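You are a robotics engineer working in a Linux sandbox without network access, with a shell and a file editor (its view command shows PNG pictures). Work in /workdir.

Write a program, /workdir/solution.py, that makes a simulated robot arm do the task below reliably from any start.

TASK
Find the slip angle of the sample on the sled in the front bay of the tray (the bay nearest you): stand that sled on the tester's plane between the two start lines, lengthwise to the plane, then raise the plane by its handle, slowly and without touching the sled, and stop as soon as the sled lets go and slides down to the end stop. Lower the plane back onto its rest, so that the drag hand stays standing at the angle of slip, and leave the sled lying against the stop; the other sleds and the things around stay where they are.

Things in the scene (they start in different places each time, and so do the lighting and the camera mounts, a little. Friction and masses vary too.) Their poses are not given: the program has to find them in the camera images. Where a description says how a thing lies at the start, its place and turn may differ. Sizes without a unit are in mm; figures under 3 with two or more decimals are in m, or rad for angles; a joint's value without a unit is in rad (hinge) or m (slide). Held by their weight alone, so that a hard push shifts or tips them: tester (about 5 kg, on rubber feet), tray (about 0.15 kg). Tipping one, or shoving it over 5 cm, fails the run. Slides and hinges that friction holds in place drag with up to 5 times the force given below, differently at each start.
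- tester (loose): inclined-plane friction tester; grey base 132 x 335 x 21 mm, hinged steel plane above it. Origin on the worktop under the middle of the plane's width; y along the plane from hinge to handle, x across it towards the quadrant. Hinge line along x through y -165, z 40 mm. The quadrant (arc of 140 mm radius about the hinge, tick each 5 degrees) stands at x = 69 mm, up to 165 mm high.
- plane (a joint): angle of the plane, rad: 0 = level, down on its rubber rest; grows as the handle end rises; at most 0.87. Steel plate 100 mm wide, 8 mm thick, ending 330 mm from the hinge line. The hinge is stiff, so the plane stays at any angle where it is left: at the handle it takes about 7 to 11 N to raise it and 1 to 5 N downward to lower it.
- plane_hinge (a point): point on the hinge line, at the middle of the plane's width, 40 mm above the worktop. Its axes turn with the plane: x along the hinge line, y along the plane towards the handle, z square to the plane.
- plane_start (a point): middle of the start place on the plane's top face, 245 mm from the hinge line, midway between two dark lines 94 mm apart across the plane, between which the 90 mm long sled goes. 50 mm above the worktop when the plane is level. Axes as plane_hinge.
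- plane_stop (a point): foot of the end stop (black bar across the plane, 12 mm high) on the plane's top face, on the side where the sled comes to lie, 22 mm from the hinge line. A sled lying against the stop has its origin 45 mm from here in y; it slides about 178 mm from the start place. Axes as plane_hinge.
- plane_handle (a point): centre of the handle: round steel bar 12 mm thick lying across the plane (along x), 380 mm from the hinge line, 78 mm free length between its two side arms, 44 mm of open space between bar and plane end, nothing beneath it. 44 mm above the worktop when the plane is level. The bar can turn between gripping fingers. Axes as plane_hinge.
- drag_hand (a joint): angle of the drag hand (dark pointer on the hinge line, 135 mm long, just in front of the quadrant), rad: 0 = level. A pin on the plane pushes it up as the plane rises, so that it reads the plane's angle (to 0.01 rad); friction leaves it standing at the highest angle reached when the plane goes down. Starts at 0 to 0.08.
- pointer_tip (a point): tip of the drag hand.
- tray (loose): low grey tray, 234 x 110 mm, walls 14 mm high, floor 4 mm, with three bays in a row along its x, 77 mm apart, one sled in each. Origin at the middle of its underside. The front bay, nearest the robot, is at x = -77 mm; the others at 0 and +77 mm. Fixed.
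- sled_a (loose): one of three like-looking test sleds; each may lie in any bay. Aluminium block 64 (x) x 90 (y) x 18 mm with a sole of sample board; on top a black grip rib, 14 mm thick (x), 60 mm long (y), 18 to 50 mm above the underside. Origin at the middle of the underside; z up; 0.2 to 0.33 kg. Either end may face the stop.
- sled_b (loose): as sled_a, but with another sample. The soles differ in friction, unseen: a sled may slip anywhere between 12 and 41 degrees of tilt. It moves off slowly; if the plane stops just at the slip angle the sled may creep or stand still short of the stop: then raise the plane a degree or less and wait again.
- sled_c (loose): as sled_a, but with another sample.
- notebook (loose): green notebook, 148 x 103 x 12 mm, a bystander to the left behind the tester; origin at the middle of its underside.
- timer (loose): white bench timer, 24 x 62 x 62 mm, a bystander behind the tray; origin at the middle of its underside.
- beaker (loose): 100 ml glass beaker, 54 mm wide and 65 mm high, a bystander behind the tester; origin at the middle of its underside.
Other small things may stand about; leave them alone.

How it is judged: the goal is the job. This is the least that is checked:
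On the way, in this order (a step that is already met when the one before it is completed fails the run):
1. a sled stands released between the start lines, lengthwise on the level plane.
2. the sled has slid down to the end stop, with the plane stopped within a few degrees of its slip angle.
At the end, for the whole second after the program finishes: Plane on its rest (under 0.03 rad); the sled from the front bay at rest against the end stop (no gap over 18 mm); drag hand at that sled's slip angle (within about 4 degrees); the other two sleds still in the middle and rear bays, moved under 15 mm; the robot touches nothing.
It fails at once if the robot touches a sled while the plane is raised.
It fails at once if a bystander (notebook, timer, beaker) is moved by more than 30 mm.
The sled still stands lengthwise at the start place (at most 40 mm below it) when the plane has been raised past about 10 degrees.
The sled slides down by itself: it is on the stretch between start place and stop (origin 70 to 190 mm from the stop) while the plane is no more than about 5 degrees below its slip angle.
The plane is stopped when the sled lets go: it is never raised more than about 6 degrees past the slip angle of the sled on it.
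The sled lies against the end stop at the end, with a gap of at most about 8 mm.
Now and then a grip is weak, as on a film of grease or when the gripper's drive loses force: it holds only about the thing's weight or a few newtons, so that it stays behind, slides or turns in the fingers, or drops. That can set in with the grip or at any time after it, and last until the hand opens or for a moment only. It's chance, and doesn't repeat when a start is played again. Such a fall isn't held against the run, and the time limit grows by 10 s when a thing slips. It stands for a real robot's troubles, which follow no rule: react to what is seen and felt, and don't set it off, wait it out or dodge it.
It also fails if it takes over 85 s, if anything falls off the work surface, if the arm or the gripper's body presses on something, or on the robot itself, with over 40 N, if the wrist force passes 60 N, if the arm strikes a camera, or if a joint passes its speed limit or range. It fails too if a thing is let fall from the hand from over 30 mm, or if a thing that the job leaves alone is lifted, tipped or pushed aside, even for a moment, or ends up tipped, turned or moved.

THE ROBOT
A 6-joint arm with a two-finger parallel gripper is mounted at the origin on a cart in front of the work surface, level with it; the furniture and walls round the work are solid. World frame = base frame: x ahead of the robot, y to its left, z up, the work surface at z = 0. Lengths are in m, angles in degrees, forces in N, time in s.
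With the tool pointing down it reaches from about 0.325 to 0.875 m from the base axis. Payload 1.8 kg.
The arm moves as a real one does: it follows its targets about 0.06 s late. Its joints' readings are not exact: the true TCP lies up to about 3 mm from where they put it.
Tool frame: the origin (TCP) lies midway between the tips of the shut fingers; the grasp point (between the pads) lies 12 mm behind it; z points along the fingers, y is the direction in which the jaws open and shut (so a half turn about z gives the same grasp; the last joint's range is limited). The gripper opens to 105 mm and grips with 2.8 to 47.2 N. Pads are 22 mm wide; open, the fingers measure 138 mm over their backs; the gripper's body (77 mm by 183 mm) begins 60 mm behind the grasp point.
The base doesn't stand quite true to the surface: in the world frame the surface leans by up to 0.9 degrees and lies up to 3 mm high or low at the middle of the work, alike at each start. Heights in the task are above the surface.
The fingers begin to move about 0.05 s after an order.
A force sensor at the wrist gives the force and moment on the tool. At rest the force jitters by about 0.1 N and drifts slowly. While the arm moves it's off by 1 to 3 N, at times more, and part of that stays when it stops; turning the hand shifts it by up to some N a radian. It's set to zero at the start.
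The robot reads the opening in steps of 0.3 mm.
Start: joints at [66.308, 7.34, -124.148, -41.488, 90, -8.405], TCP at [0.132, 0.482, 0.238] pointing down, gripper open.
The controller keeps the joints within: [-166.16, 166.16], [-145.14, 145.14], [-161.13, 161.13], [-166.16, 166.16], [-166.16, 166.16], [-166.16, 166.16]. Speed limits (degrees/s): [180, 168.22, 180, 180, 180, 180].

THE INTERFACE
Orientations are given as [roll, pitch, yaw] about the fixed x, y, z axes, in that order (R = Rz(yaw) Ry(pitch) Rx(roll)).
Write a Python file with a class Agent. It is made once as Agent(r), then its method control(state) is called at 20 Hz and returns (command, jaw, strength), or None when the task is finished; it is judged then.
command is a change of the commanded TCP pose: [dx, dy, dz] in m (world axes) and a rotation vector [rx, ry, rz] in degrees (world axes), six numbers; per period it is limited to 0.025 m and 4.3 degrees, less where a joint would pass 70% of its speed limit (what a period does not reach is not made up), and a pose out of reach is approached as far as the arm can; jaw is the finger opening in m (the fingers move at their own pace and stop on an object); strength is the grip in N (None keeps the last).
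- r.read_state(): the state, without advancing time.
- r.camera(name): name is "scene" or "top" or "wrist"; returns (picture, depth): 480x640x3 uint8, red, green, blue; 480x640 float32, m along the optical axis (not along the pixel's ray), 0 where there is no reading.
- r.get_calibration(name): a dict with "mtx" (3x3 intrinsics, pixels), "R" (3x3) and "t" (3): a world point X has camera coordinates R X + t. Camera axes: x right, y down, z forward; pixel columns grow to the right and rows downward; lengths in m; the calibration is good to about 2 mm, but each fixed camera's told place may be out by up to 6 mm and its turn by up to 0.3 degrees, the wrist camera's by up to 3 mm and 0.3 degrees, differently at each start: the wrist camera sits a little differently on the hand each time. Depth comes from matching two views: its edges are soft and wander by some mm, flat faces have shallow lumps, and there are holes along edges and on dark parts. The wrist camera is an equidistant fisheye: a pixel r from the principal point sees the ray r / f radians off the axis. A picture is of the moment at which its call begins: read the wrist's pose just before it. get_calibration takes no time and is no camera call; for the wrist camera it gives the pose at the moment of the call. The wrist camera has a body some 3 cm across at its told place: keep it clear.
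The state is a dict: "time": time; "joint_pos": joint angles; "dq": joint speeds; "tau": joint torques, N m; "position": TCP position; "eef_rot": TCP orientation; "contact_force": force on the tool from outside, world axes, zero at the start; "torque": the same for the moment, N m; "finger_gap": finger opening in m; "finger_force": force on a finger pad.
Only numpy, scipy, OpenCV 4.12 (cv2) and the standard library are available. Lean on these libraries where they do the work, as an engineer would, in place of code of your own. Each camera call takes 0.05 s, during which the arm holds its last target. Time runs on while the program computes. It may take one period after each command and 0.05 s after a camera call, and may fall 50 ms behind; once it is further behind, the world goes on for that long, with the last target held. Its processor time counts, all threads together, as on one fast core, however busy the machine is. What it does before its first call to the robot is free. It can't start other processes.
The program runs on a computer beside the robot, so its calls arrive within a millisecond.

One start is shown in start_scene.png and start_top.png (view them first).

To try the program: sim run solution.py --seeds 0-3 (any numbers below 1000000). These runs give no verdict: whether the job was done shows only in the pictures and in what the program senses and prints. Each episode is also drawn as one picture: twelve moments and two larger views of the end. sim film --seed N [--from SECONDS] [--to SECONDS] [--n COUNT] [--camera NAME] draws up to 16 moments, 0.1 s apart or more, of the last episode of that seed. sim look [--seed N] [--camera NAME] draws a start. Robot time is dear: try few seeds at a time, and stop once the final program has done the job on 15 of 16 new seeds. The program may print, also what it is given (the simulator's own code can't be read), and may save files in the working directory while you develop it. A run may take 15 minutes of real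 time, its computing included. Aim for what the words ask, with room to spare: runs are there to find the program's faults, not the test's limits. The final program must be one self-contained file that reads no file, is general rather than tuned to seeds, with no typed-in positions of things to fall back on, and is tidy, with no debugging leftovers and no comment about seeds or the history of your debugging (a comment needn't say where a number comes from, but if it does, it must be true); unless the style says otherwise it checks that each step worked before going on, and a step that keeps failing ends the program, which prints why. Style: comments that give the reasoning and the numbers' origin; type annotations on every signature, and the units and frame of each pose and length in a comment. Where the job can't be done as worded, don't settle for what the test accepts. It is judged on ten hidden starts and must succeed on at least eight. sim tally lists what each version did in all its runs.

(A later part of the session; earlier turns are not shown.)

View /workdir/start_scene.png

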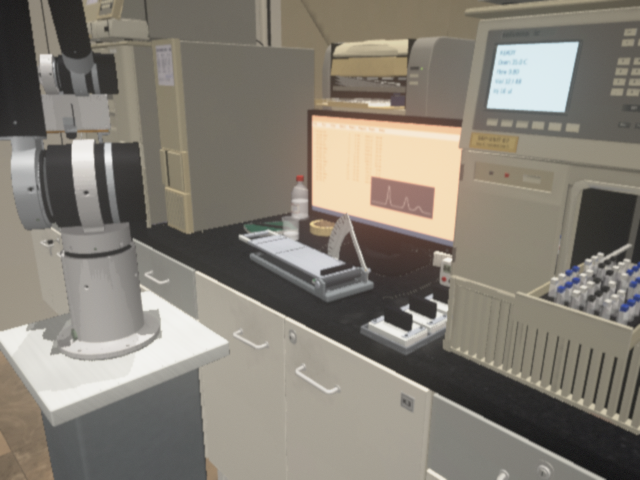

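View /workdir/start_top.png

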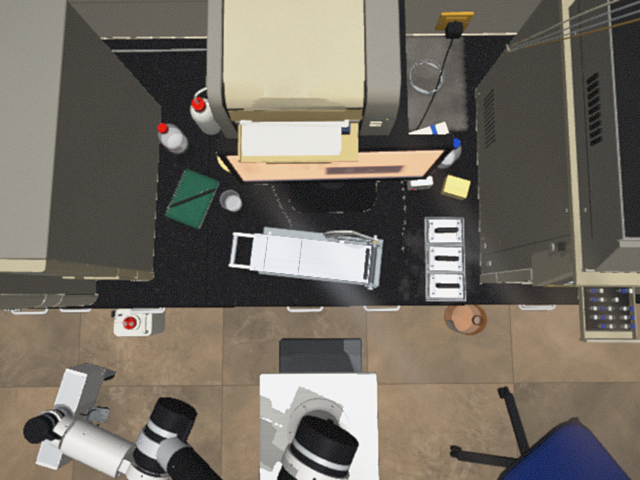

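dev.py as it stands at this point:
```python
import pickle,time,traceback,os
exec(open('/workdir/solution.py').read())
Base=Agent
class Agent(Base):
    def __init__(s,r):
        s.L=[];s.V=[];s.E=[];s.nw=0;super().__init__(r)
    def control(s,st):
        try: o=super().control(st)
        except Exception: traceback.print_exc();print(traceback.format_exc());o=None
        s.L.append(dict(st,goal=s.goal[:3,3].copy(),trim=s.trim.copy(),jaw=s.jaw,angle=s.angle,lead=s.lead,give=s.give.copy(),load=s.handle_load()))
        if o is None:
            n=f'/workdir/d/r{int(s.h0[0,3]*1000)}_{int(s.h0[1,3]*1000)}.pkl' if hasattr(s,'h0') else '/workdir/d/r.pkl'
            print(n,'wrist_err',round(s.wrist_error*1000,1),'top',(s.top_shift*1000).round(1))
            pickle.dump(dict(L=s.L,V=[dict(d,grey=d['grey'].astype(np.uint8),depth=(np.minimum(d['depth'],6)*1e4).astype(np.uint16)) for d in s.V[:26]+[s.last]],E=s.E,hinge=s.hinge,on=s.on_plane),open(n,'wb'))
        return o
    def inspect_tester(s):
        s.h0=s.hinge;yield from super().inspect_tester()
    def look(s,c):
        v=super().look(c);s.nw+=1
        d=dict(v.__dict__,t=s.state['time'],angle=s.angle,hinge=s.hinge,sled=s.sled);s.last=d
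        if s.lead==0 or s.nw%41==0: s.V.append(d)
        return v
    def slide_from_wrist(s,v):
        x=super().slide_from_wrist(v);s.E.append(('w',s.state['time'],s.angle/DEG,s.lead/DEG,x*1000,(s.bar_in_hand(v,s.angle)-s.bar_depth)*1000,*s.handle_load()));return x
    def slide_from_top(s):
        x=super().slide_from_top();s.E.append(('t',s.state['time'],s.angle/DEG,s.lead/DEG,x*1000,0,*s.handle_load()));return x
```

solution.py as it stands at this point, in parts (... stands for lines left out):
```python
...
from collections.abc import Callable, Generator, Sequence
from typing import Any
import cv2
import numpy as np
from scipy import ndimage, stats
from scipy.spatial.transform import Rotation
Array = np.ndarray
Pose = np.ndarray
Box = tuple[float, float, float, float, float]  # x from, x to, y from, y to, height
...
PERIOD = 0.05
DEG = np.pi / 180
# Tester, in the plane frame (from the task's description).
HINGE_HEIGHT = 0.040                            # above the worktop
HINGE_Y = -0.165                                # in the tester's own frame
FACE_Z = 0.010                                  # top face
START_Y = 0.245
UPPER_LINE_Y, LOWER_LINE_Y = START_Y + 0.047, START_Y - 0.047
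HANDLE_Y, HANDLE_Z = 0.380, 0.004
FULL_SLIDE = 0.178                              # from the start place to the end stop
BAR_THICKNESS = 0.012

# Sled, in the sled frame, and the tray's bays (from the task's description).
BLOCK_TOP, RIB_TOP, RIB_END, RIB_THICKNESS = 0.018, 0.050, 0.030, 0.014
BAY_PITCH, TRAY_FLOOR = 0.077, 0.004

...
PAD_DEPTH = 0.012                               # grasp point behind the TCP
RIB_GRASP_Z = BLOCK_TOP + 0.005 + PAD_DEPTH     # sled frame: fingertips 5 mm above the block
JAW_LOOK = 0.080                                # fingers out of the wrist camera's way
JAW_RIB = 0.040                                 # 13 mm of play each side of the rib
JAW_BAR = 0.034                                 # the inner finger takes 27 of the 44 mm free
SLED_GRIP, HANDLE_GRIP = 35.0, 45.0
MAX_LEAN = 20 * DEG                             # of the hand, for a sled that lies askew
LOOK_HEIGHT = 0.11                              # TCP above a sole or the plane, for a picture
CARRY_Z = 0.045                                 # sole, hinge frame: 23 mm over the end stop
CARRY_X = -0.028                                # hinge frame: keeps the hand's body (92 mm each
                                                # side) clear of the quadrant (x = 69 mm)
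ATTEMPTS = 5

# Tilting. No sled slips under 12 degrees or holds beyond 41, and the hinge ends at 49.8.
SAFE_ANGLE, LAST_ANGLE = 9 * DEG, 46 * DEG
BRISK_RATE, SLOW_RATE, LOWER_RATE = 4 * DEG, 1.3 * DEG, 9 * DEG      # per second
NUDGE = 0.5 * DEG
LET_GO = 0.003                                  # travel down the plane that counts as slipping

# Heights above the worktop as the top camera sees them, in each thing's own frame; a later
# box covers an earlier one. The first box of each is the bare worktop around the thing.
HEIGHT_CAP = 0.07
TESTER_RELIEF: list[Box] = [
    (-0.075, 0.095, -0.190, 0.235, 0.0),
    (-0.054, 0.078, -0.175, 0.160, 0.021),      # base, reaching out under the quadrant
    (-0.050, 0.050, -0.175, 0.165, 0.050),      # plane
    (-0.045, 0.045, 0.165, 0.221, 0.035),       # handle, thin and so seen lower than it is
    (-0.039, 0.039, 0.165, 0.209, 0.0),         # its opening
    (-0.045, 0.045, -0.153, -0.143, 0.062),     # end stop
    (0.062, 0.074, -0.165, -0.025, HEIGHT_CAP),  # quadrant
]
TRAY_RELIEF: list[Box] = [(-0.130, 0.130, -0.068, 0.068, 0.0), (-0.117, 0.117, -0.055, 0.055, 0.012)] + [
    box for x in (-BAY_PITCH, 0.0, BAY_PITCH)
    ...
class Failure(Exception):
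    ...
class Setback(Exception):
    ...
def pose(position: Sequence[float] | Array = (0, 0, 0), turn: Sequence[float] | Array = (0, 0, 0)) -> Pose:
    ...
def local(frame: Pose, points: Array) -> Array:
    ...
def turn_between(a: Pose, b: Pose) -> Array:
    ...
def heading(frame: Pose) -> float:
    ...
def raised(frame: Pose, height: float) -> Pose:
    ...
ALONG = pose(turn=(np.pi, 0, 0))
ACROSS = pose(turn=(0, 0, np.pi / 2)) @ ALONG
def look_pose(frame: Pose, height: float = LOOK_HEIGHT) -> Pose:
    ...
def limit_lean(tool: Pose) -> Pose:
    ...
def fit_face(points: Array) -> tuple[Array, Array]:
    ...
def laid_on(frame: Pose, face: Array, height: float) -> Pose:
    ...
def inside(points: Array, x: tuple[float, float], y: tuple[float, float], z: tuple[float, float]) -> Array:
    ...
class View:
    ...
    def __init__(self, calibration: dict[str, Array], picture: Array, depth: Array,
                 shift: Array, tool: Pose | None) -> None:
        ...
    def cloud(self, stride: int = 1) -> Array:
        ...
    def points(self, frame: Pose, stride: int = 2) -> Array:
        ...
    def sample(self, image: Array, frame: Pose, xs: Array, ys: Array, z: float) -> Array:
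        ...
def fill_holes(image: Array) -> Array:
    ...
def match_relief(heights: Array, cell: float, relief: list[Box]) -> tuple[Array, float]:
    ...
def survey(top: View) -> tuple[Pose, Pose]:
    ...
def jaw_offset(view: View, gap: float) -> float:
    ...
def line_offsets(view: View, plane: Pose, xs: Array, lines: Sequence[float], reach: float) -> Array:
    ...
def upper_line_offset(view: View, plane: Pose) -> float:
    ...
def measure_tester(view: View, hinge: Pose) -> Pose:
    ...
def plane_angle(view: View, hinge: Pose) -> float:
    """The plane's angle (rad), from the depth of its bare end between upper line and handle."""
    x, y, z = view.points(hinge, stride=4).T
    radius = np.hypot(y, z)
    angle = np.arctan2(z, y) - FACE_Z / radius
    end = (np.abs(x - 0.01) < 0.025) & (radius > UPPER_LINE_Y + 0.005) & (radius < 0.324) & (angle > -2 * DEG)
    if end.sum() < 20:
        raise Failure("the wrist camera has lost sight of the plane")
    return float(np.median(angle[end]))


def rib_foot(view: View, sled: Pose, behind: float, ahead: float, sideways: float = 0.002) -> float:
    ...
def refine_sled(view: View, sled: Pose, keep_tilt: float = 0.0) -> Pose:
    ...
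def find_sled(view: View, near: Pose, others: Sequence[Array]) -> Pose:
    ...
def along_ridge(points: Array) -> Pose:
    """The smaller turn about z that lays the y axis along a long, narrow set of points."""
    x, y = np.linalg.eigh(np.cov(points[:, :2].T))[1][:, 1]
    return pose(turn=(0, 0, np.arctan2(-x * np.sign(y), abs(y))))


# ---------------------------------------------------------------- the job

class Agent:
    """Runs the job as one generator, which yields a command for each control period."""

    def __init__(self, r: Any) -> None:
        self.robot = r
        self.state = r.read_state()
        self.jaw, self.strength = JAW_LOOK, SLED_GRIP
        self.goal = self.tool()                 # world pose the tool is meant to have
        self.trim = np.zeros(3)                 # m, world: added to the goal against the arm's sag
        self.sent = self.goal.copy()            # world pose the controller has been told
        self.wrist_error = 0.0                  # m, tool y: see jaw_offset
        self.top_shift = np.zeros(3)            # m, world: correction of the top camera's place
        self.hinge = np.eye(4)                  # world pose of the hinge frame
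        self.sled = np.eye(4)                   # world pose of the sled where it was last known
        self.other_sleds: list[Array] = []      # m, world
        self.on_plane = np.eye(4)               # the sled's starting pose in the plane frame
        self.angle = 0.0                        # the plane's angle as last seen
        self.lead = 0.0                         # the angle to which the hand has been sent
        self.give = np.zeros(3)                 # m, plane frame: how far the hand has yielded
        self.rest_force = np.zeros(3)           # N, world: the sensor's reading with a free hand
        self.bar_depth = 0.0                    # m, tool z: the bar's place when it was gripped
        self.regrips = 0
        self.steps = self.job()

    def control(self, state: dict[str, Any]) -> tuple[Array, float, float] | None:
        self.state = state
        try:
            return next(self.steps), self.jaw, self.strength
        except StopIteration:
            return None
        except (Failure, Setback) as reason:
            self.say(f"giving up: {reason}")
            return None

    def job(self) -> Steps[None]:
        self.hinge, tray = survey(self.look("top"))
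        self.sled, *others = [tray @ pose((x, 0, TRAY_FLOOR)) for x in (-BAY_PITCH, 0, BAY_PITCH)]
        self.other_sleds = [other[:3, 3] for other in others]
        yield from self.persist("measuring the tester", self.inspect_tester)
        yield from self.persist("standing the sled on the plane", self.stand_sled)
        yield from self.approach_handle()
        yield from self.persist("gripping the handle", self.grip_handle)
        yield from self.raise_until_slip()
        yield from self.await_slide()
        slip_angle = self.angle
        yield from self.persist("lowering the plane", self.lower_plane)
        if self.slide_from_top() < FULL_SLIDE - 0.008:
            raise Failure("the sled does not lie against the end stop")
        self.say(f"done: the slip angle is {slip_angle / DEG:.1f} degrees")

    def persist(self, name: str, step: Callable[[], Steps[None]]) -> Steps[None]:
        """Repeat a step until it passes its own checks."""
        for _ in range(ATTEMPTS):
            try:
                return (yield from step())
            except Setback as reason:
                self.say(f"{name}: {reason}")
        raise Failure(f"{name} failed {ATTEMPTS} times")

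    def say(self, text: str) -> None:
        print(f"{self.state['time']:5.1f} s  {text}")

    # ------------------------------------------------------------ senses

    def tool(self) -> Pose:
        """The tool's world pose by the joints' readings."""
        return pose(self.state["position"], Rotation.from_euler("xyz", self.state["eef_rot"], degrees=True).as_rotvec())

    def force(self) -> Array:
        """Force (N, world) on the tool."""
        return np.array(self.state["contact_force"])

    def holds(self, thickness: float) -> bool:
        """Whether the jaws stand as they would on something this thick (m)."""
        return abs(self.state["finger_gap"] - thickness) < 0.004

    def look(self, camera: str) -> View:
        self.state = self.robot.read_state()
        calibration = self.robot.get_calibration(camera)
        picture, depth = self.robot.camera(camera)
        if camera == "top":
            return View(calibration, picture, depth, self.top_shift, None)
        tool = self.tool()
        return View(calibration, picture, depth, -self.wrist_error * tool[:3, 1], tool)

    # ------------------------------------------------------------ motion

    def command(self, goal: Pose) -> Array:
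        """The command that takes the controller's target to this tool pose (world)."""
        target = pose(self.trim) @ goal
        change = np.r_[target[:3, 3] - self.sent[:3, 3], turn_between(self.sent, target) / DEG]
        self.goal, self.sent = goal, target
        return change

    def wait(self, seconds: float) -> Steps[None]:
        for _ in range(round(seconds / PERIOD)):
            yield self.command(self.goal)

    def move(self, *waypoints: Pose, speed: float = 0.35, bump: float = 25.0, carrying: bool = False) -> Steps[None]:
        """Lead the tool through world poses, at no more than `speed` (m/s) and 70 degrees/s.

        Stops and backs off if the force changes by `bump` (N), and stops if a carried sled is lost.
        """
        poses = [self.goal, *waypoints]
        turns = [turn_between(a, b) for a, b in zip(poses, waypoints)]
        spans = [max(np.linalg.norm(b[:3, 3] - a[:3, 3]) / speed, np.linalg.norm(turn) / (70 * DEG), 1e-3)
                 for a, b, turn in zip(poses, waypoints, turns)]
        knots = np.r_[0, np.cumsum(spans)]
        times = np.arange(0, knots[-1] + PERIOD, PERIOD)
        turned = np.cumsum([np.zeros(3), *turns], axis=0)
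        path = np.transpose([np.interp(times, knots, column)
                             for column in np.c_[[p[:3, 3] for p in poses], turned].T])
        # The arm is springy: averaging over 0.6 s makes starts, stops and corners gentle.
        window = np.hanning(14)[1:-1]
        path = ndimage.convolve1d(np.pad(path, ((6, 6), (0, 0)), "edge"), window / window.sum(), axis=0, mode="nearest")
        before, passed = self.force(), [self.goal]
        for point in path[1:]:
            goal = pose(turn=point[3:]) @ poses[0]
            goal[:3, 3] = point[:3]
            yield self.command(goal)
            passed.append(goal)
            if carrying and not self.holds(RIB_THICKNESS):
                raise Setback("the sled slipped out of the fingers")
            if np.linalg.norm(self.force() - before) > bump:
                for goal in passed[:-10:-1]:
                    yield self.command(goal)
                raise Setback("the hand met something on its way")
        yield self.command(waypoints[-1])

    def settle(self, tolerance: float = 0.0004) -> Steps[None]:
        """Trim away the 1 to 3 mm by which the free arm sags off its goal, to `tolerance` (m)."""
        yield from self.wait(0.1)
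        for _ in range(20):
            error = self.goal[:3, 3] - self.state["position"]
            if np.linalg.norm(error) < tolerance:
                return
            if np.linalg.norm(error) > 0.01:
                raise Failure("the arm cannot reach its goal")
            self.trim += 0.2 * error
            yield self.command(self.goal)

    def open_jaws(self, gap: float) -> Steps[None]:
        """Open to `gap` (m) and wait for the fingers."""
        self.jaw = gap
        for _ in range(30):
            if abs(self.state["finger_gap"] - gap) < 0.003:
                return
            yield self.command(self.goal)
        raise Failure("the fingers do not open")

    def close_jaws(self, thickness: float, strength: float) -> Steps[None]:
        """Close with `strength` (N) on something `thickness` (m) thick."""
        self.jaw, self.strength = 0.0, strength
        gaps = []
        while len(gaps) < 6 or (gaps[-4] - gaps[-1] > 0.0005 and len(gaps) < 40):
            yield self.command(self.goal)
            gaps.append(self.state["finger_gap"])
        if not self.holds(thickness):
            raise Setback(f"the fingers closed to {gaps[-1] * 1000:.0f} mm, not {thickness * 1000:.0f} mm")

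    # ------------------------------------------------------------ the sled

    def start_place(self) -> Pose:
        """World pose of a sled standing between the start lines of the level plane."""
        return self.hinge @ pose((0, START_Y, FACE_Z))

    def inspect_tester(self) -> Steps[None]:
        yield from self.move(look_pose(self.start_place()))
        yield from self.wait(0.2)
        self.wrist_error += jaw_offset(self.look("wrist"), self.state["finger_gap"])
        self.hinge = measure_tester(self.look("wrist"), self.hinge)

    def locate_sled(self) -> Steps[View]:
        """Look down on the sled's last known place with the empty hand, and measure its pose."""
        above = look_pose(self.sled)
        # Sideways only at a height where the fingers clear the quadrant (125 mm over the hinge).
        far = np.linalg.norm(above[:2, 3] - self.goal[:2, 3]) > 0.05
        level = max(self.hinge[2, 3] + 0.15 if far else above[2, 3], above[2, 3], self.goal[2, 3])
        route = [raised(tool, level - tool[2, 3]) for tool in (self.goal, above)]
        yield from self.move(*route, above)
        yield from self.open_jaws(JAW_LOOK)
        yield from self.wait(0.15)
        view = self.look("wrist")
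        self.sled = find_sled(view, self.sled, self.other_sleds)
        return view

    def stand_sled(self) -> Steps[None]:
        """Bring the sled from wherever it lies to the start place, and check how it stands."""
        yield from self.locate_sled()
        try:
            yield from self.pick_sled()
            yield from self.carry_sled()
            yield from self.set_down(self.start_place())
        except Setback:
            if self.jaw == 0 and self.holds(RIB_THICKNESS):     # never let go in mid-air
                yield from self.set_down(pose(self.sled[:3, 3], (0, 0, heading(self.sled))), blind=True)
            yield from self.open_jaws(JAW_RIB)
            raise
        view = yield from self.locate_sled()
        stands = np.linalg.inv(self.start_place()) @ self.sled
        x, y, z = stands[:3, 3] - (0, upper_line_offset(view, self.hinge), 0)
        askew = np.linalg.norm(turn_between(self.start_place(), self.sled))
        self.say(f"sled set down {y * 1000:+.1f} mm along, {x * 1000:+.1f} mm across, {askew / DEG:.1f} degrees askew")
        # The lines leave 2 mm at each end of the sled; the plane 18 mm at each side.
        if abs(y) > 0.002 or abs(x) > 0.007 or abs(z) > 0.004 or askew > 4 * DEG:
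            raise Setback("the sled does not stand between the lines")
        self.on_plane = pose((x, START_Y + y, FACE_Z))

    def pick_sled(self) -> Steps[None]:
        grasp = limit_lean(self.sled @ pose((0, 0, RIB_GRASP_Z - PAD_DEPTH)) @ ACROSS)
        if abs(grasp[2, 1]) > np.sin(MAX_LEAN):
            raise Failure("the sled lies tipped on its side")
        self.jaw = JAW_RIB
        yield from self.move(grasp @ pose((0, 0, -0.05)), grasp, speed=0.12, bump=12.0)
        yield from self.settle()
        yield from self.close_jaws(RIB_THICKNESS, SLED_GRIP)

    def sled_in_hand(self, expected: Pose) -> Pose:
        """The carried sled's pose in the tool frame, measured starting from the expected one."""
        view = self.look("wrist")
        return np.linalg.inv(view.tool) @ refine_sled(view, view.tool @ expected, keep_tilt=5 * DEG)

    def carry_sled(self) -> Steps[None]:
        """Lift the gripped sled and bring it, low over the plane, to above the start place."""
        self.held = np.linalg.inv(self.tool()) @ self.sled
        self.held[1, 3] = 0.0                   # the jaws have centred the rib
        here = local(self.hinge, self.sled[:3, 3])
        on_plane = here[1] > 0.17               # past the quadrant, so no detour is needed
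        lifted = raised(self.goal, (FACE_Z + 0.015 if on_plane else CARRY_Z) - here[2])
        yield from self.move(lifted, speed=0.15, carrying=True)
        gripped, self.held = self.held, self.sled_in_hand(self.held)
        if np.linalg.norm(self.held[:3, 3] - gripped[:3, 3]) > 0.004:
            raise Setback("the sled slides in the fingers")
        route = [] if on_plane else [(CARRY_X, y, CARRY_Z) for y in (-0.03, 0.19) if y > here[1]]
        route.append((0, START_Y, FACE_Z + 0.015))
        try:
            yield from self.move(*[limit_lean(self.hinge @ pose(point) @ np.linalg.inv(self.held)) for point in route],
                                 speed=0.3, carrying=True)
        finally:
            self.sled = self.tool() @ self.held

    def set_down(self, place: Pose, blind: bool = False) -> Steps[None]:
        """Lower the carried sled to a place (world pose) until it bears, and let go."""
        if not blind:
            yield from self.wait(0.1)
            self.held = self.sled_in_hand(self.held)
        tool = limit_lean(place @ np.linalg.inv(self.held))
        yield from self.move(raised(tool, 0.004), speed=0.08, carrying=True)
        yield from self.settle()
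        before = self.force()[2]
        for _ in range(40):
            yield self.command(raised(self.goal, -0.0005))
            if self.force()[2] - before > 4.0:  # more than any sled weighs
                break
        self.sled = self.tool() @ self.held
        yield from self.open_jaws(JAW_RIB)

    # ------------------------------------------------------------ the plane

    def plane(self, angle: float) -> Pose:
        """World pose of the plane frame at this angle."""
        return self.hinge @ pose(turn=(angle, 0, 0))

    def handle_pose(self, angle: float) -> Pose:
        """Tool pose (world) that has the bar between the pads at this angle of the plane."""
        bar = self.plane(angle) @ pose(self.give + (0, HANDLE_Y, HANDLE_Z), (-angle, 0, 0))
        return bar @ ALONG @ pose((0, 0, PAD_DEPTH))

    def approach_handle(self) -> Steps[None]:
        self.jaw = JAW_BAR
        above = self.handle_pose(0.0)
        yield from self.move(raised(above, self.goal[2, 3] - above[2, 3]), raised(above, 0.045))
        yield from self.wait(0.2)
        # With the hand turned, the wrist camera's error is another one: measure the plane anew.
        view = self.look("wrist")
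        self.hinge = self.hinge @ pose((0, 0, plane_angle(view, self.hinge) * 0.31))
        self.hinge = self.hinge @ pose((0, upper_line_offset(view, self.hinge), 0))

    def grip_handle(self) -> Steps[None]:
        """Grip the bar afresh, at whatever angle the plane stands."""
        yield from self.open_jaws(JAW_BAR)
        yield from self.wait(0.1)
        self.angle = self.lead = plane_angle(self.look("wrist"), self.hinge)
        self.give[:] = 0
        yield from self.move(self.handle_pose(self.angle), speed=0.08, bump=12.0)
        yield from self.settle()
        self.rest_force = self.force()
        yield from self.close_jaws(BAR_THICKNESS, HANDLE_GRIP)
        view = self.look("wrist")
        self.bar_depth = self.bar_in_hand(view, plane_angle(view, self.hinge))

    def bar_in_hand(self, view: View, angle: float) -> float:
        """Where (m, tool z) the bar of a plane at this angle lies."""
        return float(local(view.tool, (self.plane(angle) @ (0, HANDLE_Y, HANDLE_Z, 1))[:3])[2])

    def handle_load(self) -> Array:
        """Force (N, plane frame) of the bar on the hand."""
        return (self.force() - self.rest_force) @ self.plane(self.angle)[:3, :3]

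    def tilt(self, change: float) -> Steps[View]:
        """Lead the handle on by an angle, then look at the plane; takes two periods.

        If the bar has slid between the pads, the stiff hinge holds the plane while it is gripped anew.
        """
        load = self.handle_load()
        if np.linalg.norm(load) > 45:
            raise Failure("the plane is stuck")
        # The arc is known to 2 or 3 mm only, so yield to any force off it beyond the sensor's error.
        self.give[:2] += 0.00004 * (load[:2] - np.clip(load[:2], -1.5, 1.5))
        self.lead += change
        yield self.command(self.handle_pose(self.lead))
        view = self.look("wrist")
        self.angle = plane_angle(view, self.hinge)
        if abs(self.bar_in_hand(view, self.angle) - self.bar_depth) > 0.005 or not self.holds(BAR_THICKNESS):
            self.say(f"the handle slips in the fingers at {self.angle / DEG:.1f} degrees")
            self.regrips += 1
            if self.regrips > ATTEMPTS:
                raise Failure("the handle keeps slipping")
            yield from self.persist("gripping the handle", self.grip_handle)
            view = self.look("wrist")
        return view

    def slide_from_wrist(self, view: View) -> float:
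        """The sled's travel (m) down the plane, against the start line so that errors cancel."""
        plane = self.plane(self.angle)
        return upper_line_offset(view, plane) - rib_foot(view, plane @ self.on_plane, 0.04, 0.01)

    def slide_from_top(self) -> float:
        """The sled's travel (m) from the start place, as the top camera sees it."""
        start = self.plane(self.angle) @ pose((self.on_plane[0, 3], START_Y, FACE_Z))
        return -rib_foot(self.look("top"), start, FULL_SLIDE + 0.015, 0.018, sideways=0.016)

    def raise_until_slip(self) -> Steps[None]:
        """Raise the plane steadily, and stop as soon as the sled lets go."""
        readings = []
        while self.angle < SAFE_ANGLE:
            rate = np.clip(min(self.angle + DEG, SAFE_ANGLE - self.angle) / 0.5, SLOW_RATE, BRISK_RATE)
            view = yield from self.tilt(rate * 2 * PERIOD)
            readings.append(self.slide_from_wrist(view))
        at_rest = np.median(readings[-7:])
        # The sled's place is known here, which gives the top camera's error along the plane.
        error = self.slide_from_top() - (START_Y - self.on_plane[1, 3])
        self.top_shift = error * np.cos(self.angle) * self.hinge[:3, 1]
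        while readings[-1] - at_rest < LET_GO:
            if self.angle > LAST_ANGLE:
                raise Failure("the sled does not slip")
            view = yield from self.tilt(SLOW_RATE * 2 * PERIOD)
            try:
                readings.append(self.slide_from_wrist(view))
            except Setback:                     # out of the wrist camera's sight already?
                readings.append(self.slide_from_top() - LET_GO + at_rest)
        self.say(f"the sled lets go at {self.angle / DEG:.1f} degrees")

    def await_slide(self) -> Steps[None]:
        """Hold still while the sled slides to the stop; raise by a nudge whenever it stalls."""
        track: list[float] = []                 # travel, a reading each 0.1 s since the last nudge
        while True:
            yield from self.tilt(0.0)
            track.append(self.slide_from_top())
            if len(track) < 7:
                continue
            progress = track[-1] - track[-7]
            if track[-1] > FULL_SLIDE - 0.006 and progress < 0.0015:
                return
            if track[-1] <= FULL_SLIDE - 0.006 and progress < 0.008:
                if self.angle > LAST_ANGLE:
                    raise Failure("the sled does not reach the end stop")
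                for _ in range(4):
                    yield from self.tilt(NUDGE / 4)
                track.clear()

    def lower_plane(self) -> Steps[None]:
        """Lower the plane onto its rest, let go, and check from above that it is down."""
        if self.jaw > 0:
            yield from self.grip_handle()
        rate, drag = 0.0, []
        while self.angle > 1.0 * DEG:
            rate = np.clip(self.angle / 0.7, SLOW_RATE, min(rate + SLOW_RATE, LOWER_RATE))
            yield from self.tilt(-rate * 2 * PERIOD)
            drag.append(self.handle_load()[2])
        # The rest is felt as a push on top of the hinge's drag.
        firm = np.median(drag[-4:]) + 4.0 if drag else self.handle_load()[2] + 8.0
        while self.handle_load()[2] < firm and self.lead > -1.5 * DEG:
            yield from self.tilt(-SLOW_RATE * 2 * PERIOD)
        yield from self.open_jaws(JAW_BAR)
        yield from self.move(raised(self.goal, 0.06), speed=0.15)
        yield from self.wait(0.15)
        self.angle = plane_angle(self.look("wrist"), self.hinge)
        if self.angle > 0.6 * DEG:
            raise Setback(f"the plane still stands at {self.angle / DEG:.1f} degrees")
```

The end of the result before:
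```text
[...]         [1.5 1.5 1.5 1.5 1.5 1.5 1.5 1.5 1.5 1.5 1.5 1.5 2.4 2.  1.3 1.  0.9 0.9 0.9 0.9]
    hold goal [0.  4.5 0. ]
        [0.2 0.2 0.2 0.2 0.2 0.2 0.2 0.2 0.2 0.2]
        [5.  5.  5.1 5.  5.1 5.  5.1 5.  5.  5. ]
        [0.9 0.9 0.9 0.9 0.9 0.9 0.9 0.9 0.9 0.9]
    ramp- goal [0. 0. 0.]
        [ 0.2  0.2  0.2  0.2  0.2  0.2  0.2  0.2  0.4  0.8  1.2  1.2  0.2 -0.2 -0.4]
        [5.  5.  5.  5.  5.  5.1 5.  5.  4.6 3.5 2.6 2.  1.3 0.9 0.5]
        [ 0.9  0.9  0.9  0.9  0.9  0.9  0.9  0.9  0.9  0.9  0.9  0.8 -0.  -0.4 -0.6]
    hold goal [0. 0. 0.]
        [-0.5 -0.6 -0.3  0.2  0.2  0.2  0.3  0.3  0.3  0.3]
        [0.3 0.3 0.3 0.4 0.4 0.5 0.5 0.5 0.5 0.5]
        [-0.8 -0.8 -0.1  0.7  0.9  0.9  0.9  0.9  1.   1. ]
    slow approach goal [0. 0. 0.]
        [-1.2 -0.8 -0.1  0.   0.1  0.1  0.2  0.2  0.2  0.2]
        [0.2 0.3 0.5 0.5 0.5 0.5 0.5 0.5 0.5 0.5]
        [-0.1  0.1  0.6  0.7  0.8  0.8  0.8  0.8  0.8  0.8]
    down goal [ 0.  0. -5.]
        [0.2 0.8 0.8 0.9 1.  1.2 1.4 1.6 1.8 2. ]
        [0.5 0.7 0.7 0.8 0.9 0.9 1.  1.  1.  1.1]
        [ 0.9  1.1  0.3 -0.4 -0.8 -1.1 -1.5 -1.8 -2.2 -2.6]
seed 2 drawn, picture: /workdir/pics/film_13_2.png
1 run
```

```bash
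cd /workdir; python3 - <<'E'
s=open('solution.py').read()
def rep(a,b):
    global s
    assert s.count(a)==1,a
    s=s.replace(a,b)
def span(a,b,new):
    global s
    i=s.index(a);j=s.index(b,i) if b else len(s);s=s[:i]+new+s[j:]
rep("CARRY_X = -0.028 ","CARRY_X = -0.032 ")
rep("4 * DEG, 1.3 * DEG, 9 * DEG ","4 * DEG, 1.4 * DEG, 9 * DEG ")
rep("LET_GO = 0.003                                  # travel down the plane that counts as slipping\n",
"""LET_GO = 0.0015                                 # travel within about 0.8 s that counts as slipping;
                                                # a sled that holds creeps under 0.2 mm/s
AT_STOP = FULL_SLIDE - 0.008                    # the top camera reads travel to about 5 mm
""")
span("        self.goal = self.tool() ","        self.wrist_error = 0.0","        self.goal = self.tool()                 # world pose to which the tool has been sent\n")
rep("        self.other_sleds: list[Array] = []      # m, world\n","""        self.held = np.eye(4)                   # the gripped sled's pose in the tool frame
        self.bays: list[Array] = []             # m, world: the tray's bays, from front to rear
""")
span("        self.sled, *others =","        yield from self.approach_handle()","""        bays = [tray @ pose((x, 0, TRAY_FLOOR)) for x in (-BAY_PITCH, 0, BAY_PITCH)]
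        self.sled, self.bays = bays[0], [bay[:3, 3].copy() for bay in bays]
        yield from self.persist("measuring the tester", self.inspect_tester)
        yield from self.persist("standing the sled on the plane", self.stand_sled)
""")
span("        yield from self.approach_handle()","    def persist","""        yield from self.persist("finding the handle", self.approach_handle)
        yield from self.persist("gripping the handle", self.grip_handle)
        yield from self.run_test()
        slip_angle = self.angle
        yield from self.persist("lowering the plane", self.lower_plane)
        if self.slide_from_top() < AT_STOP:
            raise Failure("the sled does not lie against the end stop")
        self.say(f"done: the slip angle is {slip_angle / DEG:.1f} degrees")

""")
span("        target = pose(self.trim) @ goal","        return change","""        change = np.r_[goal[:3, 3] - self.goal[:3, 3], turn_between(self.goal, goal) / DEG]
        self.goal = goal
""")
span("    def settle","    def open_jaws",'''    def settle(self) -> Steps[None]:
        """Wait for the arm to come to rest (under 3 mm/s), and check that it got to its goal."""
        yield from self.wait(0.1)
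        for _ in range(16):
            before = np.array(self.state["position"])
            yield self.command(self.goal)
            if np.linalg.norm(self.state["position"] - before) < 0.003 * PERIOD:
                break
        if np.linalg.norm(self.goal[:3, 3] - self.state["position"]) > 0.012:
            raise Failure("the arm cannot reach its goal")

''')
rep("""        yield from self.move(look_pose(self.start_place()))
        yield from self.wait(0.2)
""","""        yield from self.move(look_pose(self.start_place()))
        yield from self.settle()
""")
span("    def locate_sled","    # ------------------------------------------------------------ the plane",'''    def stand_sled(self) -> Steps[None]:
        """Bring the sled from wherever it lies to the start place, and check how it stands."""
        view = yield from self.locate_sled()
        if self.stands_at_start(view):
            return
        yield from self.pick_sled()
        try:
            yield from self.lift_sled()
            yield from self.carry_sled()
            yield from self.line_up_sled()
        except Setback:
            yield from self.release_sled(0.015)
            raise
        yield from self.release_sled(0.005)
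        view = yield from self.locate_sled()
        if not self.stands_at_start(view):
            raise Setback("the sled does not stand between the lines")

    def locate_sled(self) -> Steps[View]:
        """Look down on the sled's last known place with the empty hand, and measure its pose."""
        self.jaw = JAW_LOOK
        for _ in range(2):
            above = look_pose(self.sled)
            level = max(above[2, 3], self.goal[2, 3])
            if np.linalg.norm(above[:2, 3] - self.goal[:2, 3]) > 0.05:
                level = max(level, self.hinge[2, 3] + 0.15)     # fingers 25 mm over the quadrant
            yield from self.move(*[raised(tool, level - tool[2, 3]) for tool in (self.goal, above)], above)
            yield from self.open_jaws(JAW_LOOK)
            yield from self.settle()
            view = self.look("wrist")
            try:
                self.sled = find_sled(view, self.sled, self.bays[1:])
            except Setback:
                # The hand hides the tray's side of the view, so search that way next.
                way = self.bays[0][:2] - self.sled[:2, 3]
                self.sled = pose((*way * 0.06 / max(np.linalg.norm(way), 0.06), 0)) @ self.sled
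                raise
            if np.linalg.norm(self.sled[:2, 3] - above[:2, 3]) < 0.04:
                break                           # else seen aslant: look again from straight above
        return view

    def stands_at_start(self, view: View) -> bool:
        """Whether the located sled stands lengthwise between the lines; if so, notes just where."""
        x, y, z = local(self.start_place(), self.sled[:3, 3])
        askew = np.linalg.norm(turn_between(self.start_place(), self.sled))
        # The plane leaves 18 mm at each side of the sled, the lines 2 mm at each end.
        if max(abs(x), abs(y), abs(z)) > 0.006 or askew > 4 * DEG:
            return False
        y -= upper_line_offset(view, self.hinge)
        self.say(f"the sled stands {y * 1000:+.1f} mm along and {x * 1000:+.1f} mm across from the start place")
        self.on_plane = pose((x, START_Y + y, FACE_Z))
        return abs(y) < 0.002

    def pick_sled(self) -> Steps[None]:
        grasp = limit_lean(self.sled @ pose((0, 0, RIB_GRASP_Z - PAD_DEPTH)) @ ACROSS)
        if abs(grasp[2, 1]) > np.sin(1.5 * MAX_LEAN):
            raise Failure("the sled lies tipped on its side")
        self.jaw = JAW_RIB
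        yield from self.move(grasp @ pose((0, 0, -0.05)), grasp, speed=0.12, bump=12.0)
        yield from self.settle()
        yield from self.close_jaws(RIB_THICKNESS, SLED_GRIP)
        self.held = np.linalg.inv(self.tool()) @ self.sled
        self.held[1, 3] = 0.0                   # the jaws have centred the rib

    def measure_held(self) -> None:
        """Measure anew how the sled hangs in the fingers."""
        view = self.look("wrist")
        self.held = np.linalg.inv(view.tool) @ refine_sled(view, view.tool @ self.held, keep_tilt=5 * DEG)

    def holding_at(self, sled: Pose) -> Pose:
        """Tool pose (world) that has the gripped sled at this world pose, as far as the hand may lean."""
        return limit_lean(sled @ np.linalg.inv(self.held))

    def lift_sled(self) -> Steps[None]:
        """Lift the sled straight up; if it slides in the fingers, take it back down."""
        lay, gripped = self.tool() @ self.held, self.held
        _, y, z = local(self.hinge, lay[:3, 3])
        height = FACE_Z + 0.015 if y > PAST_QUADRANT else CARRY_Z
        yield from self.move(raised(self.goal, max(height - z, 0.015)), speed=0.15, carrying=True)
        self.measure_held()
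        if np.linalg.norm(self.held[:3, 3] - gripped[:3, 3]) > 0.004:
            yield from self.move(raised(self.holding_at(lay), 0.008), speed=0.12, bump=12.0, carrying=True)
            raise Setback("the sled slides in the fingers")

    def carry_sled(self) -> Steps[None]:
        """Carry the sled low along the plane, where a fall does least harm, to just short of the start."""
        here = local(self.hinge, (self.tool() @ self.held)[:3, 3])
        route = [(CARRY_X, y, CARRY_Z) for y in (-0.03, PAST_QUADRANT) if y > here[1]]
        route.append((0, START_Y - RUN_UP, FACE_Z + 0.012))
        yield from self.move(*[self.holding_at(self.hinge @ pose(point)) for point in route],
                             speed=0.3, bump=15.0, carrying=True)

    def line_up_sled(self) -> Steps[None]:
        """Bring the sled to 3 mm above the start place, true to under 1 mm along the plane.

        The joints stick by 1 or 2 mm after a quick move, but a slow run-up from one side ends
        alike each time; what it leaves is taken off the aim of the next.
        """
        yield from self.settle()
        self.measure_held()
        target = self.holding_at(raised(self.start_place(), 0.003))
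        along, aim = self.hinge[:3, 1], target
        for again in range(3):
            run_up = [raised(pose(-RUN_UP * along) @ aim, 0.006)] if again else []
            yield from self.move(*run_up, aim, speed=0.018, bump=15.0, carrying=True)
            yield from self.settle()
            error = (self.state["position"] - target[:3, 3]) @ along
            if abs(error) < 0.0008:
                return
            aim = pose(-error * along) @ aim

    def release_sled(self, speed: float) -> Steps[None]:
        """Lower the sled at `speed` (m/s) until it bears, then let go; it may be lost already."""
        if self.holds(RIB_THICKNESS):
            yield from self.wait(0.1)
        before = self.force()[2]
        # 4 N is more than any sled weighs, so it stands by then.
        while self.holds(RIB_THICKNESS) and self.force()[2] - before < 4.0:
            if self.goal[2, 3] < self.hinge[2, 3] - HINGE_HEIGHT:
                raise Failure("the sled finds nothing to stand on")
            yield self.command(raised(self.goal, -speed * PERIOD))
        self.sled = self.tool() @ self.held
        yield from self.open_jaws(JAW_RIB)

''')
rep("ATTEMPTS = 5\n","""PAST_QUADRANT = 0.19                            # hinge frame y: its radius plus half the hand's body
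RUN_UP = 0.010                                  # slow last stretch to the start place
ATTEMPTS = 5
""")
rep("""raised(above, 0.045))
        yield from self.wait(0.2)
""","""raised(above, 0.045))
        yield from self.settle()
""")
rep("""        self.hinge = self.hinge @ pose((0, 0, plane_angle(view, self.hinge) * 0.31))
""","""        self.hinge = self.hinge @ pose((0, 0, plane_angle(view, self.hinge) * np.mean(BARE_END)))
""")
rep("FULL_SLIDE = 0.178 ","BARE_END = (UPPER_LINE_Y + 0.005, 0.325)         # stretch of the face that no sled covers\nFULL_SLIDE = 0.178 ")
rep("(radius > UPPER_LINE_Y + 0.005) & (radius < 0.324)","(radius > BARE_END[0]) & (radius < BARE_END[1])")
span("    def slide_from_wrist",None,'''    def slide_from_wrist(self, view: View) -> float:
        """The sled's travel (m) down the plane, against the start line so that errors cancel."""
        plane = self.plane(self.angle)
        return upper_line_offset(view, plane) - rib_foot(view, plane @ self.on_plane, 0.04, 0.01)

    def slide_from_top(self) -> float:
        """The sled's travel (m) from the start place, as the top camera sees it."""
        start = self.plane(self.angle) @ pose((self.on_plane[0, 3], START_Y, FACE_Z))
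        return -rib_foot(self.look("top"), start, FULL_SLIDE + 0.015, 0.018, sideways=0.016)

    def run_test(self) -> Steps[None]:
        """Raise the plane until the sled lets go, and no further than it needs to reach the stop."""
        while self.angle < SAFE_ANGLE:
            rate = np.clip(min(self.angle + DEG, SAFE_ANGLE - self.angle) / 0.5, SLOW_RATE, BRISK_RATE)
            yield from self.tilt(rate * 2 * PERIOD)
        # The sled is still where it was stood, which gives the top camera's error along the plane.
        error = np.median([self.slide_from_top() for _ in range(3)]) - (START_Y - self.on_plane[1, 3])
        self.top_shift = error * np.cos(self.angle) * self.hinge[:3, 1]
        travel = 0.0
        while travel < AT_STOP:
            if self.angle > LAST_ANGLE:
                raise Failure("the sled does not slide to the end stop")
            if travel < 0.015:                  # within the wrist camera's sight
                yield from self.raise_until_slip()
            else:
                for _ in range(4):
                    yield from self.tilt(NUDGE / 4)
            travel = yield from self.await_slide()

    def raise_until_slip(self) -> Steps[None]:
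        """Raise the plane slowly and steadily, and stop as soon as the sled moves."""
        track: list[float] = []                 # travel (m), a reading each 0.1 s
        while self.angle < LAST_ANGLE:
            view = yield from self.tilt(SLOW_RATE * 2 * PERIOD)
            try:
                track.append(self.slide_from_wrist(view))
            except Setback:                     # gone from sight: the top camera will tell
                if len(track) > 0:
                    return
                yield from self.tilt(NUDGE / 2)
                return
            if len(track) > 3 and abs(track[-1] - np.median(track[-12:-3])) > LET_GO:
                self.say(f"the sled moves at {self.angle / DEG:.1f} degrees")
                return

    def await_slide(self) -> Steps[float]:
        """Hold the plane still for as long as the sled slides; gives its travel (m) then."""
        track: list[float] = []                 # a reading each 0.15 s
        while True:
            yield from self.tilt(0.0)
            track.append(self.slide_from_top())
            # Short of the stop, under 8 mm/s is a stall; at the stop, wait for the sled to lie still.
            if len(track) > 6 and track[-1] - track[-6] < (0.002 if track[-1] > AT_STOP else 0.006):
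                return float(np.median(track[-3:]))

    def lower_plane(self) -> Steps[None]:
        """Lower the plane onto its rest, let go, and check from above that it is down."""
        if self.jaw > 0:
            yield from self.grip_handle()
        rate, drag = 0.0, []
        while self.angle > 0.7 * DEG:
            rate = np.clip(self.angle / 0.8, SLOW_RATE / 2, min(rate + SLOW_RATE, LOWER_RATE))
            yield from self.tilt(-rate * 2 * PERIOD)
            drag.append(self.handle_load()[2])
        # The rest is felt as a push on top of the hinge's drag (5 N at most, if not yet felt).
        firm = (np.median(drag[-4:]) if drag else 5.0) + 3.0
        for _ in range(30):
            if self.handle_load()[2] > firm:
                break
            yield from self.tilt(-SLOW_RATE * PERIOD)
        yield from self.open_jaws(JAW_BAR)
        yield from self.move(raised(self.goal, 0.06), speed=0.15)
        yield from self.settle()
        self.angle = plane_angle(self.look("wrist"), self.hinge)
        if self.angle > 0.6 * DEG:
            raise Setback(f"the plane still stands at {self.angle / DEG:.1f} degrees")
''')
rep('''        track: list[float] = []                 # travel (m), a reading each 0.1 s
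        while self.angle < LAST_ANGLE:
            view = yield from self.tilt(SLOW_RATE * 2 * PERIOD)
            try:
                track.append(self.slide_from_wrist(view))
            except Setback:                     # gone from sight: the top camera will tell
                if len(track) > 0:
                    return
                yield from self.tilt(NUDGE / 2)
                return
''','''        track: list[float] = []                 # travel (m), a reading each 0.1 s
        while self.angle < LAST_ANGLE:
            view = yield from self.tilt(SLOW_RATE * 2 * PERIOD)
            try:
                track.append(self.slide_from_wrist(view))
            except Setback as reason:           # it may have slid from sight: the top camera will tell
                self.say(f"pausing: {reason}")
                return
''')
rep('''        self.jaw = JAW_LOOK
        for _ in range(2):
            above = look_pose(self.sled)
''','''        for _ in range(2):
            above = look_pose(self.sled)
''')
rep('''        """Look down on the sled's last known place with the empty hand, and measure its pose."""
''','''        """Look down on the sled's last known place with the empty hand, and measure its pose."""
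        yield from self.open_jaws(max(self.jaw, JAW_RIB))
''')
open('solution.py','w').write(s)
d=open('dev.py').read().replace("trim=s.trim.copy(),","")
open('dev.py','w').write(d)
E
sim run dev.py --seeds 4-7
```

```text
seed 4: ran (47.37 s, 0.52 s of it while the program computed)
  peaks (forces smoothed over 0.04 s; joint_speed as a share of its limit): {'wrist_N': 18.53, 'joint_speed': 0.46}
  printed:
     15.3 s  the sled stands +0.1 mm along and +0.2 mm across from the start place
     37.5 s  the sled moves at 28.3 degrees
     46.0 s  done: the slip angle is 28.5 degrees
    /workdir/d/r411_-170.pkl wrist_err 0.7 top [ 0.2  1.6 -0. ]
seed 5: ran (40.95 s, 0.5 s of it while the program computed)
  peaks (forces smoothed over 0.04 s; joint_speed as a share of its limit): {'wrist_N': 23.3, 'joint_speed': 0.46}
  printed:
     15.2 s  the sled stands +0.2 mm along and +0.4 mm across from the start place
     32.0 s  the sled moves at 20.6 degrees
     39.6 s  done: the slip angle is 20.8 degrees
    /workdir/d/r468_-160.pkl wrist_err 1.4 top [ 0.2  1.9 -0. ]
seed 6: ran (54.31 s, 0.56 s of it while the program computed)
  peaks (forces smoothed over 0.04 s; joint_speed as a share of its limit): {'wrist_N': 19.43, 'joint_speed': 0.46}
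  printed:
     15.7 s  the sled stands +0.8 mm along and +0.4 mm across from the start place
     43.6 s  the sled moves at 36.5 degrees
     53.0 s  done: the slip angle is 36.7 degrees
    /workdir/d/r452_-80.pkl wrist_err 1.4 top [ 0.2  3.5 -0.1]
seed 7: ran (40.54 s, 0.59 s of it while the program computed)
  peaks (forces smoothed over 0.04 s; joint_speed as a share of its limit): {'wrist_N': 23.46, 'joint_speed': 0.46}
  printed:
     15.7 s  the sled stands -0.6 mm along and +0.9 mm across from the start place
     31.4 s  the sled moves at 19.9 degrees
     39.2 s  done: the slip angle is 20.0 degrees
    /workdir/d/r448_-159.pkl wrist_err -0.3 top [ 0.2  1.8 -0. ]
seed 4 drawn, picture: /workdir/pics/film_17_4.png
seed 5 drawn, picture: /workdir/pics/film_17_5.png
seed 6 drawn, picture: /workdir/pics/film_17_6.png
seed 7 drawn, picture: /workdir/pics/film_17_7.png
4 run
```

```bash
cd /workdir; cat > fault_t.py <<'E'
exec(open('/workdir/dev.py').read())
Dev=Agent
DROP_Y,WEAK_UP,WEAK_DOWN=@@
class Agent(Dev):
    n=0;up=0;dn=0;peak=0
    def control(s,st):
        o=super().control(st)
        if o is None:return o
        c,j,f=o;p=local(s.hinge,st['position']);s.peak=max(s.peak,s.angle)
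        if j==0 and f==SLED_GRIP and s.n==0 and p[1]>DROP_Y and p[2]>.05:
            s.n=1;print('inject drop',round(st['time'],1),p.round(3))
        if 0<s.n<5: s.n+=1;j=.02
        if s.up==0 and s.angle>WEAK_UP*DEG:s.up=1;print('inject weak',round(st['time'],1))
        if s.dn==0 and s.angle<s.peak-3*DEG and s.angle<WEAK_DOWN*DEG:s.dn=1;print('inject weak',round(st['time'],1))
        if j>0:s.up*=2;s.dn*=2;s.up=min(s.up,2);s.dn=min(s.dn,2)
        if 1 in(s.up,s.dn):f=2.8
        return c,j,f
    def pick_sled(s):
        print('pick',local(s.hinge,s.sled[:3,3]).round(3),(turn_between(s.hinge,s.sled)/DEG).round(0));yield from super().pick_sled()
E
i=0;for a in "0.06,4,12" "-0.045,18,4" "-0.01,14,99"; do sed "s/@@/$a/" fault_t.py > f$i.py; sim run f$i.py --seeds $((i*2+3)) > d/o$i.txt 2>&1; cat d/o$i.txt; i=$((i+1)); done
```

View /workdir/pics/film_17_6.png

```text
seed 3: ran (50.09 s, 0.54 s of it while the program computed)
  peaks (forces smoothed over 0.04 s; joint_speed as a share of its limit): {'wrist_N': 24.61, 'joint_speed': 0.46}
  printed:
    pick [-0.086 -0.116 -0.039] [ 0.  0. -6.]
    inject drop 9.8 [-0.029  0.067  0.07 ]
     10.2 s  standing the sled on the plane: the sled slipped out of the fingers
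    pick [-0.029  0.111  0.009] [-0. -0.  0.]
     20.8 s  the sled stands -0.8 mm along and +1.5 mm across from the start place
    inject weak 26.9
     27.1 s  the handle slips in the fingers at 4.5 degrees
     38.8 s  the sled moves at 20.4 degrees
    inject weak 42.2
     43.0 s  the handle slips in the fingers at 4.6 degrees
     48.7 s  done: the slip angle is 20.6 degrees
    /workdir/d/r478_-171.pkl wrist_err 0.5 top [-0.3  7.  -0.1]
seed 3 drawn, picture: /workdir/pics/film_18_3.png
1 run
seed 5: ran (62.58 s, 0.73 s of it while the program computed)
  peaks (forces smoothed over 0.04 s; joint_speed as a share of its limit): {'wrist_N': 22.1, 'joint_speed': 0.46}
  printed:
    pick [-0.055 -0.111 -0.038] [ 0.  0. -2.]
    inject drop 9.4 [-0.034 -0.036  0.071]
      9.8 s  standing the sled on the plane: the sled slipped out of the fingers
    pick [-0.022 -0.019 -0.009] [49. -4. -2.]
     21.1 s  the sled stands +2.6 mm along and +1.3 mm across from the start place
     21.1 s  standing the sled on the plane: the sled does not stand between the lines
     22.1 s  the sled stands +2.9 mm along and +1.1 mm across from the start place
    pick [0.001 0.248 0.01 ] [-0. -0.  0.]
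     30.2 s  the sled stands -0.1 mm along and +0.3 mm across from the start place
    inject weak 45.0
     45.4 s  the handle slips in the fingers at 18.1 degrees
     47.5 s  the sled moves at 18.2 degrees
     51.2 s  the sled moves at 20.5 degrees
    inject weak 55.8
     56.0 s  the handle slips in the fingers at 2.9 degrees
     61.2 s  done: the slip angle is 20.8 degrees
    /workdir/d/r468_-160.pkl wrist_err 1.2 top [ 0.2  1.9 -0. ]
seed 5 drawn, picture: /workdir/pics/film_19_5.png
1 run
seed 7: ran (50.95 s, 0.75 s of it while the program computed)
  peaks (forces smoothed over 0.04 s; joint_speed as a share of its limit): {'wrist_N': 21.78, 'joint_speed': 0.46}
  printed:
    pick [-0.029 -0.188 -0.039] [0. 0. 9.]
    inject drop 10.1 [-0.031 -0.008  0.068]
     10.5 s  standing the sled on the plane: the sled slipped out of the fingers
    pick [-0.03   0.04   0.017] [-12.   1.  -3.]
     20.4 s  the sled stands -0.4 mm along and -0.4 mm across from the start place
    inject weak 32.0
     32.2 s  the handle slips in the fingers at 14.1 degrees
     39.4 s  the sled moves at 19.7 degrees
    inject weak 42.5
     43.6 s  the handle slips in the fingers at 7.3 degrees
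     49.6 s  done: the slip angle is 20.0 degrees
    /workdir/d/r448_-159.pkl wrist_err -0.3 top [ 0.2  1.8 -0. ]
seed 7 drawn, picture: /workdir/pics/film_20_7.png
1 run
```

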